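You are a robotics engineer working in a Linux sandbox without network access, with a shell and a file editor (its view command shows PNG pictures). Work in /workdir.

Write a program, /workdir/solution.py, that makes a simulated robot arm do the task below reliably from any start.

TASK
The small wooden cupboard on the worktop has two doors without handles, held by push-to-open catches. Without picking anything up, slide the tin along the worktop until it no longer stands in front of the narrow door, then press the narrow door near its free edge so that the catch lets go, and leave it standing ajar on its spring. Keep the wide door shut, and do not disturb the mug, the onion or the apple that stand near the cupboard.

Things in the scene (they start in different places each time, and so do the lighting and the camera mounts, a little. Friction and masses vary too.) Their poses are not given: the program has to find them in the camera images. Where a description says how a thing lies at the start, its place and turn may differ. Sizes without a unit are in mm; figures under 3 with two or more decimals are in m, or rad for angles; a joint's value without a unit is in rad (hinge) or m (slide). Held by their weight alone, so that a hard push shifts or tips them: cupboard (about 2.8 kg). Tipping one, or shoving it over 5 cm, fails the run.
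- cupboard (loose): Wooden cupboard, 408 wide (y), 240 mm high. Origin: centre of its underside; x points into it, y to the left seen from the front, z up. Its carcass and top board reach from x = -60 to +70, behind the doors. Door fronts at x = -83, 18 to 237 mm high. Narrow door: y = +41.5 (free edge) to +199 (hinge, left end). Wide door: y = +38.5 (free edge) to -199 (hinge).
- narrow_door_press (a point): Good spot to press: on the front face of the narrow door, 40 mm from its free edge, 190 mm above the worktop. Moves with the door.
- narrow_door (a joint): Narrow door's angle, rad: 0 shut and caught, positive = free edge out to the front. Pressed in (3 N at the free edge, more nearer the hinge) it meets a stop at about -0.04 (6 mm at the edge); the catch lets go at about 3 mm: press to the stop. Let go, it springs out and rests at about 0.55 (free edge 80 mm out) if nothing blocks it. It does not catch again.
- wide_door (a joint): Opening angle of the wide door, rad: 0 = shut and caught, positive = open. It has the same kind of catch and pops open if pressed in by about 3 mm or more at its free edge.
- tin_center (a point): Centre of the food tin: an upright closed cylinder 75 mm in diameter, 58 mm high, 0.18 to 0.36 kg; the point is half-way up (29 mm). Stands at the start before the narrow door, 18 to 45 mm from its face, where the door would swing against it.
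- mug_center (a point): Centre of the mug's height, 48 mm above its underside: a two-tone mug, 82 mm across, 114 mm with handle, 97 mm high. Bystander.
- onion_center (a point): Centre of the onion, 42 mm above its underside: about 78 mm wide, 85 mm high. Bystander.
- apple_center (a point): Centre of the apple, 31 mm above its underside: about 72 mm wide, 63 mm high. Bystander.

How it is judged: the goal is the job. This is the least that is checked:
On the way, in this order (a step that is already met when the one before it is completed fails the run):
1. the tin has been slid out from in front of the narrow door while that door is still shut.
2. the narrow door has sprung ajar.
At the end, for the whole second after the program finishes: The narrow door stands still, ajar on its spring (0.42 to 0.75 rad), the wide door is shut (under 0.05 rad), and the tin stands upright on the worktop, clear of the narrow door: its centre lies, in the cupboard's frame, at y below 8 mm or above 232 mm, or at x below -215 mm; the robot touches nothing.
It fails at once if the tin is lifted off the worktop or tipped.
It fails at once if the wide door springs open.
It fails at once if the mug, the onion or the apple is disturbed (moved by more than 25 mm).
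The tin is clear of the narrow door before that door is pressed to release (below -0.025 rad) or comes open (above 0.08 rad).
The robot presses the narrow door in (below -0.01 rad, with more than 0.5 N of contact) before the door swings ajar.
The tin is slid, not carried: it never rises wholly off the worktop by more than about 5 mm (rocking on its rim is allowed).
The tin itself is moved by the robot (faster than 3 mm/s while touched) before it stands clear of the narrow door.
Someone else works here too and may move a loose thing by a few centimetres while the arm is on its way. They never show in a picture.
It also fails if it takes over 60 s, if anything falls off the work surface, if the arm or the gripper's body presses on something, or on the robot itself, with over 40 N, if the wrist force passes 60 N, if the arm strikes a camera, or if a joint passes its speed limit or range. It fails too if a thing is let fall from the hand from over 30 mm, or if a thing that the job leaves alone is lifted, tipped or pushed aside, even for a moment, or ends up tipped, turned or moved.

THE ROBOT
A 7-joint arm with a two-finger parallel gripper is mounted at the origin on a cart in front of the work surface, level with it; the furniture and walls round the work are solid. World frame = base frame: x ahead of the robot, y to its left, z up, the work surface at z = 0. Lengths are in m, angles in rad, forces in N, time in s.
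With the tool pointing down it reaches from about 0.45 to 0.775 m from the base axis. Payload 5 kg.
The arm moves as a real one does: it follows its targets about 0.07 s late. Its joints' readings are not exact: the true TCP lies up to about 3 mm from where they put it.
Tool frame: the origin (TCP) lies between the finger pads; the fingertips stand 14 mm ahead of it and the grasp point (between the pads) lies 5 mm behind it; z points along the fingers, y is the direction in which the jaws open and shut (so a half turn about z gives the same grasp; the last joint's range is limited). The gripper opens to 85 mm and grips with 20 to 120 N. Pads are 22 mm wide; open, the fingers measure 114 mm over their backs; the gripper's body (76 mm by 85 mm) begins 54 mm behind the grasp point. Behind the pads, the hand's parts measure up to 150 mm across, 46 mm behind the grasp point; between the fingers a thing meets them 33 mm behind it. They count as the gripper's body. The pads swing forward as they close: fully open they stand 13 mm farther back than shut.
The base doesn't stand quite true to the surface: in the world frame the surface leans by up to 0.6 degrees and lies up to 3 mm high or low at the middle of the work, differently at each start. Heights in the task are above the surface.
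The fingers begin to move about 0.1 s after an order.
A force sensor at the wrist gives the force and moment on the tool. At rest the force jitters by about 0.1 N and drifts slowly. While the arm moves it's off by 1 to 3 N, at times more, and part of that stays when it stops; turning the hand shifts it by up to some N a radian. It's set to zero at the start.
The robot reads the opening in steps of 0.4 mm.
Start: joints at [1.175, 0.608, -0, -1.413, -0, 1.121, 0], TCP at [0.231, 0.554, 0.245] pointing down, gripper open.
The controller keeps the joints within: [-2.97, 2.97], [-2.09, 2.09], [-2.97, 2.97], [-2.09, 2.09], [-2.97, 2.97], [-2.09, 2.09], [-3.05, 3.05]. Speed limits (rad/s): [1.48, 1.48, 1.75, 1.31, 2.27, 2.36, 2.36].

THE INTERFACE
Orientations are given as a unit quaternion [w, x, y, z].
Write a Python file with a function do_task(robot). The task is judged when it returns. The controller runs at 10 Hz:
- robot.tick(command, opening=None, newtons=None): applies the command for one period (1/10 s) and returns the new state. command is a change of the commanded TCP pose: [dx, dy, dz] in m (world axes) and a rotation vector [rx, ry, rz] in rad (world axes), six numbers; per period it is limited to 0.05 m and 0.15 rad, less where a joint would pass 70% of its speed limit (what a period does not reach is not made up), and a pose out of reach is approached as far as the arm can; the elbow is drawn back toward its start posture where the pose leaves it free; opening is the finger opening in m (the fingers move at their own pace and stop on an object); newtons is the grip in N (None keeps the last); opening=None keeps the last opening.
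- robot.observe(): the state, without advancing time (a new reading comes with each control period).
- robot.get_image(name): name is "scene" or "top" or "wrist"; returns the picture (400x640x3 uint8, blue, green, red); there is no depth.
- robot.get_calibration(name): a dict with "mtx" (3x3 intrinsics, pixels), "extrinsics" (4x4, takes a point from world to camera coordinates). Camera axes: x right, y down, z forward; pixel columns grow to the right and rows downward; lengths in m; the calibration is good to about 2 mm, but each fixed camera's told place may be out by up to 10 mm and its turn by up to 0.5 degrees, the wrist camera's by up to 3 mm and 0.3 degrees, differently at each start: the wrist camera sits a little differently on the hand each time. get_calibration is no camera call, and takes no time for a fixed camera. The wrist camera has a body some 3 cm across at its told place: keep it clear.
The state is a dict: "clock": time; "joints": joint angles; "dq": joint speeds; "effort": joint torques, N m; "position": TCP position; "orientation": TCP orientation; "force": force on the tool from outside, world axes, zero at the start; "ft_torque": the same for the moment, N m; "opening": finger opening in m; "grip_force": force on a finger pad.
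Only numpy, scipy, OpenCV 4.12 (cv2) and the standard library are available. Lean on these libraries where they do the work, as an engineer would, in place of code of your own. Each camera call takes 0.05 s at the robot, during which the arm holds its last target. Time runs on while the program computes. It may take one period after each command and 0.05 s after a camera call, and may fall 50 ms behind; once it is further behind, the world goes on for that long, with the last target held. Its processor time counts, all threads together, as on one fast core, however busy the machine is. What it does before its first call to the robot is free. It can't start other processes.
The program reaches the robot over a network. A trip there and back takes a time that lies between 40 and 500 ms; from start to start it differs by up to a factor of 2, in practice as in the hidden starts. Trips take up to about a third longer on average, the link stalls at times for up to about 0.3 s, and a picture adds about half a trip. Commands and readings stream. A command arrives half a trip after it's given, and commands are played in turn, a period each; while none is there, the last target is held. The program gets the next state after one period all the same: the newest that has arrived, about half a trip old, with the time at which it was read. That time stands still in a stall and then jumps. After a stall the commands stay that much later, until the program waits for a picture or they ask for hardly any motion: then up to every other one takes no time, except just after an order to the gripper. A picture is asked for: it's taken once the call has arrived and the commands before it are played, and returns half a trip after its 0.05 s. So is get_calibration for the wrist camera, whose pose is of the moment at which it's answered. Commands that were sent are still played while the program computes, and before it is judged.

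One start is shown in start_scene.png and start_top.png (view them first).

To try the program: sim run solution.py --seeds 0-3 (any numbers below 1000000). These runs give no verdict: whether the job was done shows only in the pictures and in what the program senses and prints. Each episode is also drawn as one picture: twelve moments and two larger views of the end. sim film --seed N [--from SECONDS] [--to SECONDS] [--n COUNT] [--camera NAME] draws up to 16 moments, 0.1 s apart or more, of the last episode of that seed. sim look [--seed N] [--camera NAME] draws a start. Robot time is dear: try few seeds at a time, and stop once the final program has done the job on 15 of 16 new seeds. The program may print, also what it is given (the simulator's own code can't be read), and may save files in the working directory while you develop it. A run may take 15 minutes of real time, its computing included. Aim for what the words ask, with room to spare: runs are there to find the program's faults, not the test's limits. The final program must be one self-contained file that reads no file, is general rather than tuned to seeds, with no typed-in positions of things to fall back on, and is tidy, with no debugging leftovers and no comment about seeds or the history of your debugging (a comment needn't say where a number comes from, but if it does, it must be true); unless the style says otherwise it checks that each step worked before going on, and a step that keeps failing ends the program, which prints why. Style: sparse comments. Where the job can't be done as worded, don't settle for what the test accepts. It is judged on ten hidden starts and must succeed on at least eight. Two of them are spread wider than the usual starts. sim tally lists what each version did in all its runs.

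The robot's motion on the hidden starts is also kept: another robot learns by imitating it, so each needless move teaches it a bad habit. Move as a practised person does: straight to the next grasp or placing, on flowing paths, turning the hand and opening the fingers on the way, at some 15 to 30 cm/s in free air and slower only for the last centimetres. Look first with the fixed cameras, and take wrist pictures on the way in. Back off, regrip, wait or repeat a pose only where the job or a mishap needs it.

View /workdir/start_scene.png

View /workdir/start_top.png

```bash
cd /workdir; ls -la; sim --help; sim run --help; sim look --help; sim film --help; nproc; python3 -c "import cv2,scipy,numpy;print(cv2.__version__,scipy.__version__,numpy.__version__)"
```

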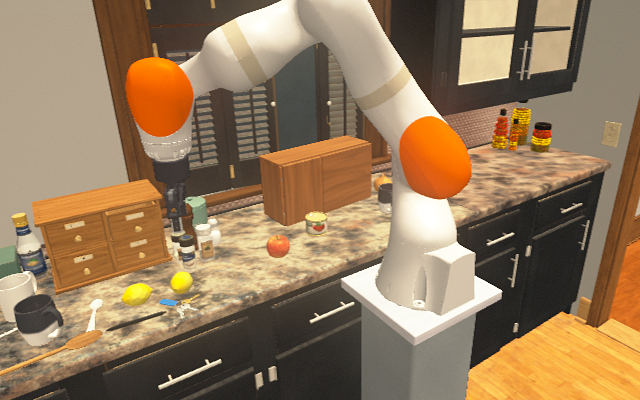

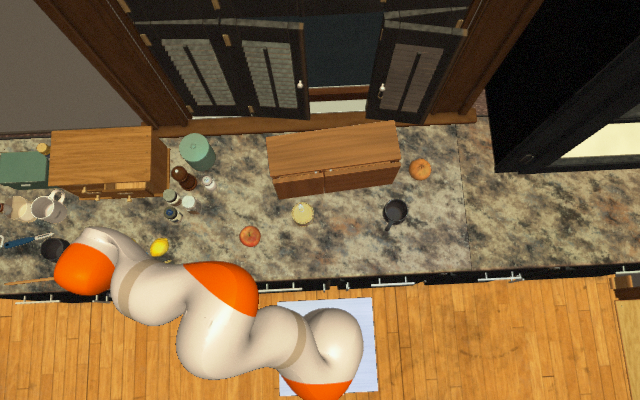

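```text
total 856
drwxr-xr-x  3 agent agent   4096 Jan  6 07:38 .
drwxr-xr-x 23 root  root    4096 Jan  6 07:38 ..
drwxr-xr-x  2 agent agent   4096 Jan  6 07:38 pics
-rw-r--r--  1 agent agent 416965 Jan  1  1970 start_scene.png
-rw-r--r--  1 agent agent 446233 Jan  1  1970 start_top.png
usage: sim [-h] {run,look,film,tally} ...

positional arguments:
  {run,look,film,tally}

options:
  -h, --help            show this help message and exit
usage: sim run [-h] [--seeds SEEDS] [--film] program

positional arguments:
  program

options:
  -h, --help     show this help message and exit
  --seeds SEEDS
  --film
usage: sim look [-h] [--seed SEED] [--camera CAMERA]

options:
  -h, --help       show this help message and exit
  --seed SEED
  --camera CAMERA
usage: sim film [-h] [--seed SEED] [--from START] [--to STOP] [--n N]
                [--camera CAMERA]

options:
  -h, --help       show this help message and exit
  --seed SEED
  --from START
  --to STOP
  --n N
  --camera CAMERA
4
4.12.0 1.16.1 2.3.5
```

```bash
cd /workdir; for s in 0 1 2; do sim look --seed $s; done; sim look --seed 0 --camera wrist; ls pics; sim tally
```

```text
picture: /workdir/pics/look_1.png
picture: /workdir/pics/look_2.png
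picture: /workdir/pics/look_3.png
picture: /workdir/pics/look_4.png
look_1.png
look_2.png
look_3.png
look_4.png
no runs yet
```

View /workdir/pics/look_1.png

View /workdir/pics/look_2.png

View /workdir/pics/look_4.png

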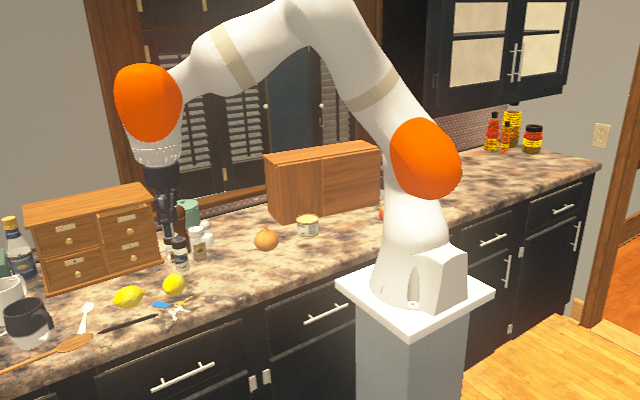

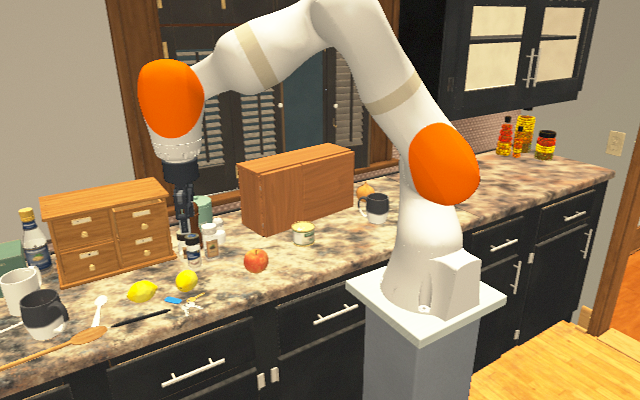

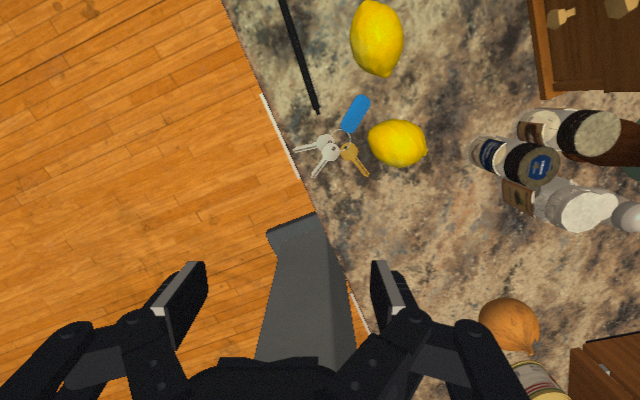

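```bash
cd /workdir; mkdir -p dev data; cat > dev/grab.py <<'E'
import numpy as np, time, os, pickle
def do_task(robot):
    d={}
    d['state']=robot.observe()
    for n in ['top','scene','wrist']:
        d[n]=robot.get_image(n); d[n+'_cal']=robot.get_calibration(n)
    print(robot.observe())
    for n in ['top','scene','wrist']: print(n,np.round(d[n+'_cal']['mtx'],2).tolist(),np.round(np.linalg.inv(d[n+'_cal']['extrinsics']),4).tolist())
    k=0
    while os.path.exists(f'/workdir/data/g{k}.pkl'): k+=1
    pickle.dump(d,open(f'/workdir/data/g{k}.pkl','wb')); print('saved',k)
E
time sim run dev/grab.py --seeds 0-1; ls data pics
```

```text
seed 0: ran (1.67 s)
  peaks (forces smoothed over 0.04 s; joint_speed as a share of its limit): {'wrist_N': 0.03, 'joint_speed': 0.0}
  printed:
    {'clock': 0.3583, 'joints': array([ 1.17500073e+00,  6.07801148e-01, -9.41589126e-07, -1.41320227e+00,
            1.85341736e-06,  1.12059969e+00, -3.19961161e-06]), 'dq': array([-4.08798807e-04, -3.18194989e-04,  8.94472991e-04,  4.63576241e-04,
            5.76715532e-04,  1.10302141e-03,  4.55148010e-05]), 'effort': array([-1.23434444e-01, -5.83416140e+01, -6.03373608e-01,  2.37677322e+01,
           -6.91316605e-01,  1.14658786e-02, -1.58214502e-02]), 'position': array([0.23132033, 0.5536017 , 0.24531959]), 'orientation': array([ 2.42558904e-06,  8.32328334e-01,  5.54282911e-01, -4.66263361e-06]), 'force': array([ 0.02399594, -0.31446624,  0.04109558]), 'ft_torque': array([ 0.00241487, -0.01450622, -0.00483946]), 'grip_force': 0.0, 'opening': 0.0855}
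    top [[523.13, 0.0, 322.63], [0.0, 523.13, 196.65], [0.0, 0.0, 1.0]] [[-0.0056, -0.977, 0.2131, 0.1171], [-1.0, 0.0065, 0.0035, -0.0056], [-0.0048, -0.2131, -0.977, 1.7661], [0.0, 0.0, 0.0, 1.0]]
    scene [[446.08, 0.0, 328.07], [0.0, 446.08, 191.62], [0.0, 0.0, 1.0]] [[-0.5702, -0.2879, 0.7694, -0.7465], [-0.8209, 0.2361, -0.5201, 0.7637], [-0.0319, -0.9281, -0.371, 0.6948], [0.0, 0.0, 0.0, 1.0]]
    wrist [[285.88, 0.0, 319.09], [0.0, 285.88, 199.57], [0.0, 0.0, 1.0]] [[0.9229, -0.364, -0.1259, 0.2778], [-0.3852, -0.872, -0.3022, 0.6242], [0.0002, 0.3274, -0.9449, 0.3739], [0.0, 0.0, 0.0, 1.0]]
    saved 1
seed 1: ran (1.67 s)
  peaks (forces smoothed over 0.04 s; joint_speed as a share of its limit): {'wrist_N': 0.02, 'joint_speed': 0.0}
  printed:
    {'clock': 0.3583, 'joints': array([ 1.17500010e+00,  6.07801536e-01,  8.72975070e-07, -1.41320081e+00,
            1.92021256e-07,  1.12059885e+00, -2.95434710e-06]), 'dq': array([-0.0003891 , -0.00129283, -0.00125826, -0.00045252,  0.0001035 ,
           -0.00019398, -0.00111257]), 'effort': array([-4.00066981e-01, -5.80257260e+01, -7.04151500e-01,  2.39420931e+01,
           -6.67547000e-01,  3.56393974e-02, -7.22816737e-03]), 'position': array([0.23132047, 0.55360258, 0.24531988]), 'orientation': array([ 2.08704712e-06,  8.32327962e-01,  5.54283469e-01, -3.73965066e-06]), 'force': array([0.19556228, 0.02848506, 0.03666974]), 'ft_torque': array([-0.01467321,  0.00182693, -0.01054438]), 'grip_force': 0.0, 'opening': 0.0855}
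    top [[523.13, 0.0, 322.63], [0.0, 523.13, 196.65], [0.0, 0.0, 1.0]] [[-0.0188, -0.9823, 0.1866, 0.1262], [-0.9998, 0.0187, -0.0025, -0.004], [-0.0011, -0.1866, -0.9824, 1.7583], [0.0, 0.0, 0.0, 1.0]]
    scene [[446.08, 0.0, 328.07], [0.0, 446.08, 191.62], [0.0, 0.0, 1.0]] [[-0.5454, -0.3105, 0.7785, -0.723], [-0.8382, 0.2042, -0.5057, 0.7875], [-0.0019, -0.9284, -0.3716, 0.6957], [0.0, 0.0, 0.0, 1.0]]
    wrist [[285.88, 0.0, 319.09], [0.0, 285.88, 199.57], [0.0, 0.0, 1.0]] [[0.9229, -0.364, -0.1259, 0.2778], [-0.3852, -0.872, -0.3022, 0.6242], [0.0002, 0.3274, -0.9449, 0.3739], [0.0, 0.0, 0.0, 1.0]]
    saved 0
2 run
data:
g0.pkl
g1.pkl

pics:
look_1.png
look_2.png
look_3.png
look_4.png

real	0m5.829s
user	0m0.032s
sys	0m0.004s
```

```bash
cd /workdir; cat > dev/grab.py <<'E'
import numpy as np, pickle
def do_task(robot):
    d={}
    d['state']=robot.observe()
    for n in ['top','scene','wrist']:
        d[n]=robot.get_image(n); d[n+'_cal']=robot.get_calibration(n)
    k=int(abs(d['top_cal']['extrinsics'][0,3])*1e7)%100000
    pickle.dump(d,open(f'/workdir/data/h{k}.pkl','wb')); print('saved',k, robot.observe()['clock'])
E
sim run dev/grab.py --seeds 2-11 | tee dev/grab.log | grep -E "seed|saved"
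python3 - <<'E'
import re,os
os.rename('data/g1.pkl','data/s0.pkl');os.rename('data/g0.pkl','data/s1.pkl')
t=open('dev/grab.log').read()
for s,k in re.findall(r'seed (\d+):.*?saved (\d+)',t,re.S): os.rename(f'data/h{k}.pkl',f'data/s{s}.pkl')
import pickle,cv2,numpy as np
ims=[];ims2=[]
for s in range(12):
    d=pickle.load(open(f'data/s{s}.pkl','rb'))
    ims.append(cv2.resize(d['top'][95:295,200:480],None,fx=1.8,fy=1.8,interpolation=cv2.INTER_CUBIC))
    ims2.append(cv2.resize(d['scene'][110:310,180:460],None,fx=1.8,fy=1.8,interpolation=cv2.INTER_CUBIC))
cv2.imwrite('pics/tops.png',np.vstack([np.hstack(ims[i:i+3]) for i in range(0,12,3)]))
cv2.imwrite('pics/scenes.png',np.vstack([np.hstack(ims2[i:i+3]) for i in range(0,12,3)]))
E
```

View /workdir/pics/tops.png

View /workdir/pics/scenes.png

```text
seed 2: ran (1.72 s)
    saved 45074 0.3917
seed 3: ran (1.77 s)
    saved 16747 0.45
seed 4: ran (1.67 s)
    saved 50051 0.3583
seed 5: ran (1.67 s)
    saved 22675 0.3583
seed 6: ran (1.72 s)
    saved 58635 0.3917
seed 7: ran (1.67 s)
    saved 32813 0.3583
seed 8: ran (1.67 s)
    saved 21992 0.3583
seed 9: ran (1.71 s)
    saved 33742 0.3833
seed 10: ran (1.67 s)
    saved 99330 0.3583
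seed 11: ran (1.67 s)
    saved 58015 0.3583
```

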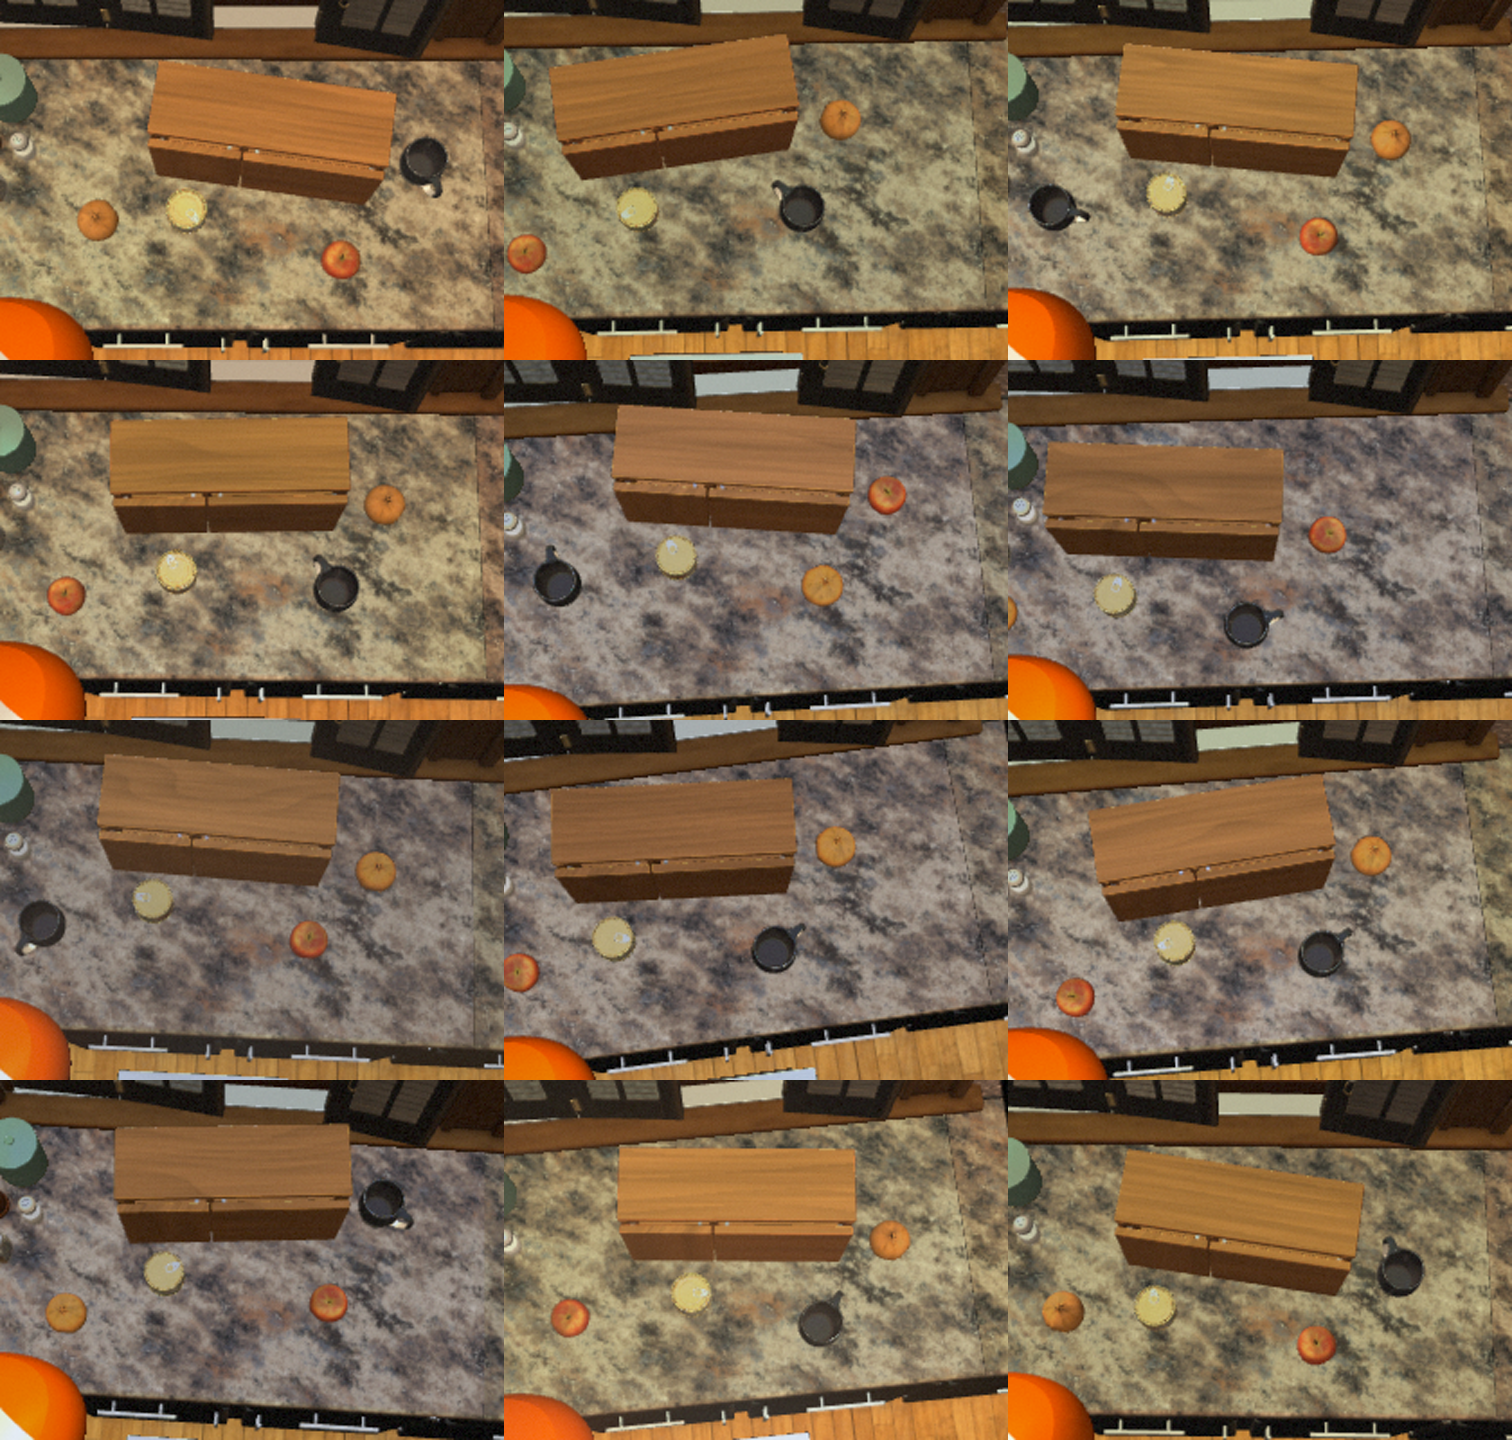

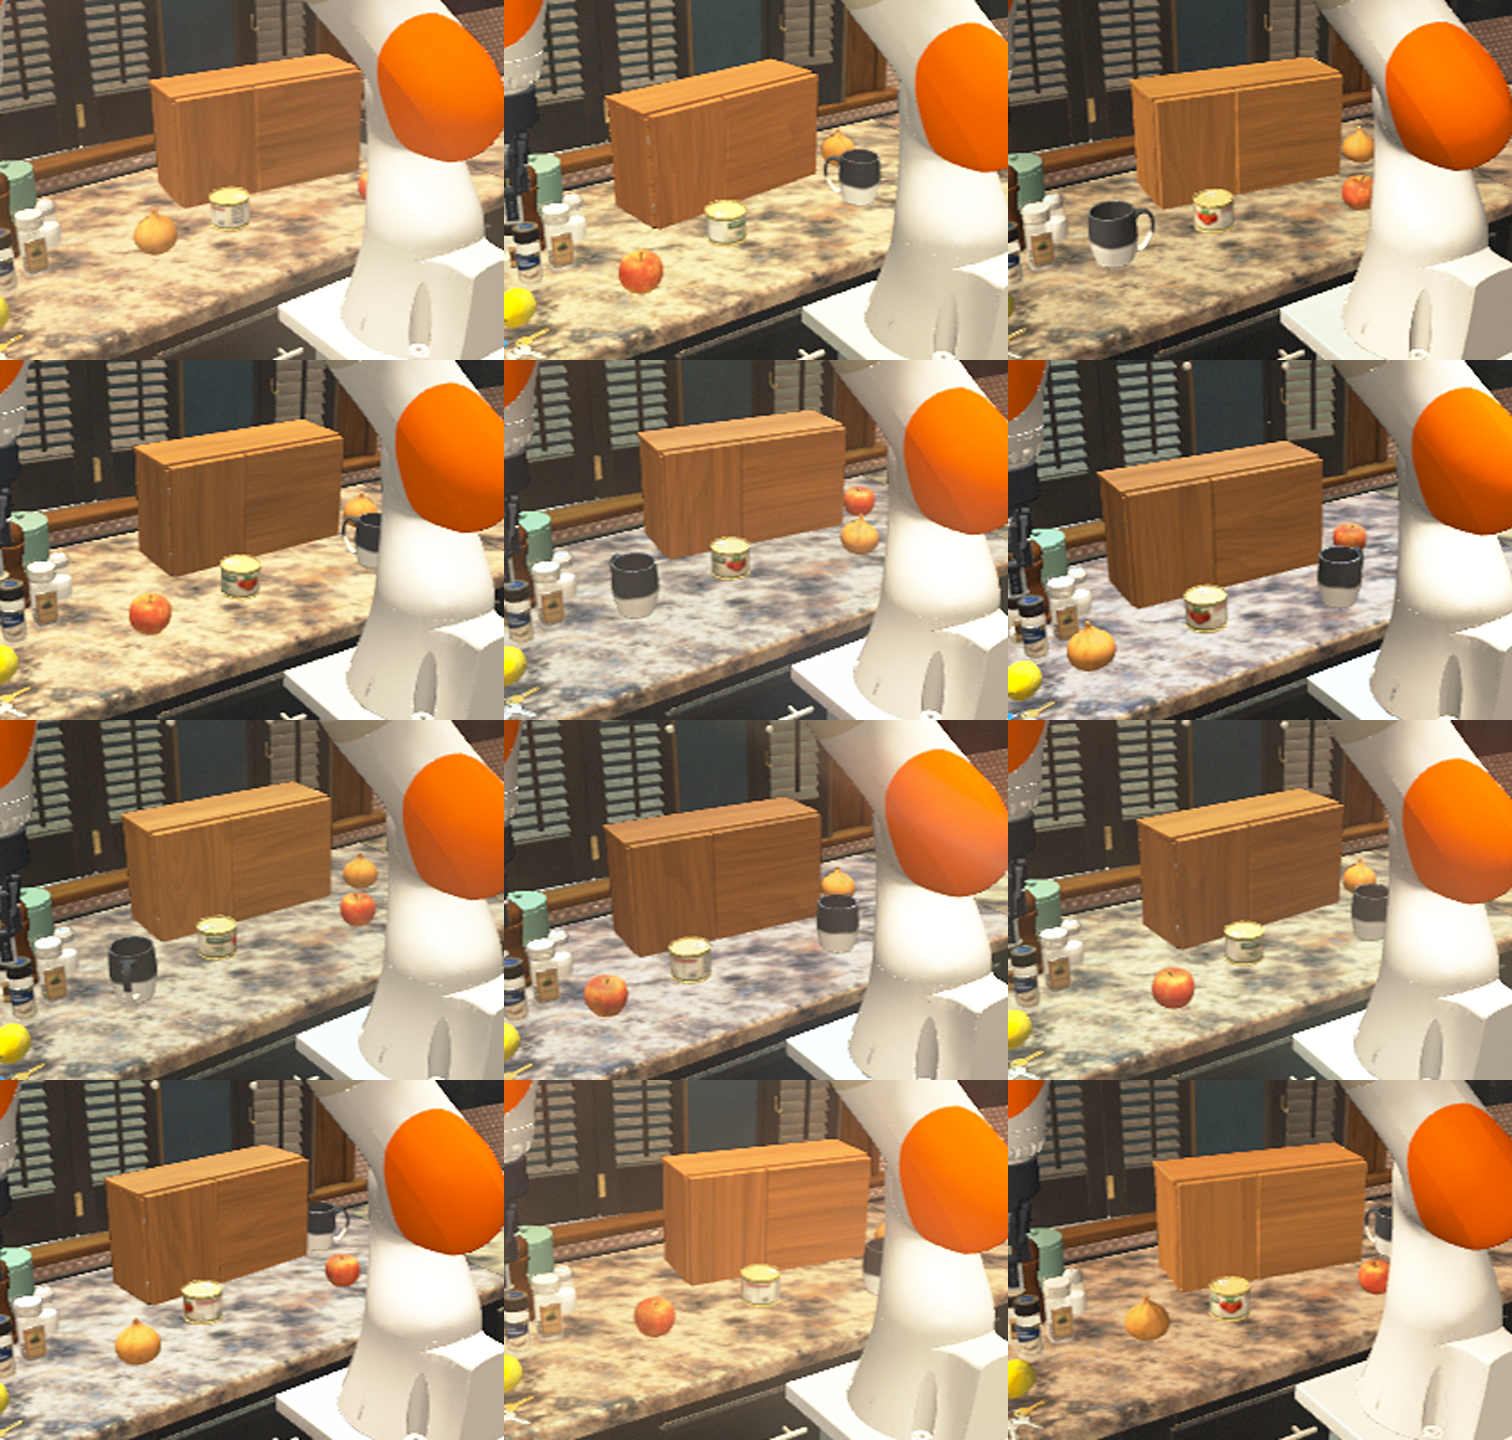

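```bash
cd /workdir; cat > dev/a.py <<'E'
import pickle,cv2,numpy as np
def rect(d,n,z,res=0.001,x0=0.85,x1=0.25,y0=0.5,y1=-0.4):
    K=d[n+'_cal']['mtx'];E=d[n+'_cal']['extrinsics']
    A=np.array([[0,-res,x0],[-res,0,y0],[0,0,z],[0,0,1]])
    H=K@E[:3]@A
    return cv2.warpPerspective(d[n],H,(int((y0-y1)/res),int((x0-x1)/res)),flags=cv2.INTER_CUBIC|cv2.WARP_INVERSE_MAP)
ims=[]
for s in (0,5):
    d=pickle.load(open(f'data/s{s}.pkl','rb'))
    r=[]
    for z in (0.24,0.058):
        im=rect(d,'top',z)
        for i in range(0,900,100): cv2.line(im,(i,0),(i,15),(255,255,255)); cv2.putText(im,f'{0.5-i/1000:.1f}',(i,28),0,0.4,(255,255,255))
        for i in range(50,600,100): cv2.line(im,(0,i),(15,i),(255,255,255)); cv2.putText(im,f'{0.85-i/1000:.1f}',(18,i),0,0.4,(255,255,255))
        r.append(im)
    ims.append(np.hstack(r))
cv2.imwrite('pics/a.png',np.vstack(ims))
E
python3 dev/a.py
```

View /workdir/pics/a.png

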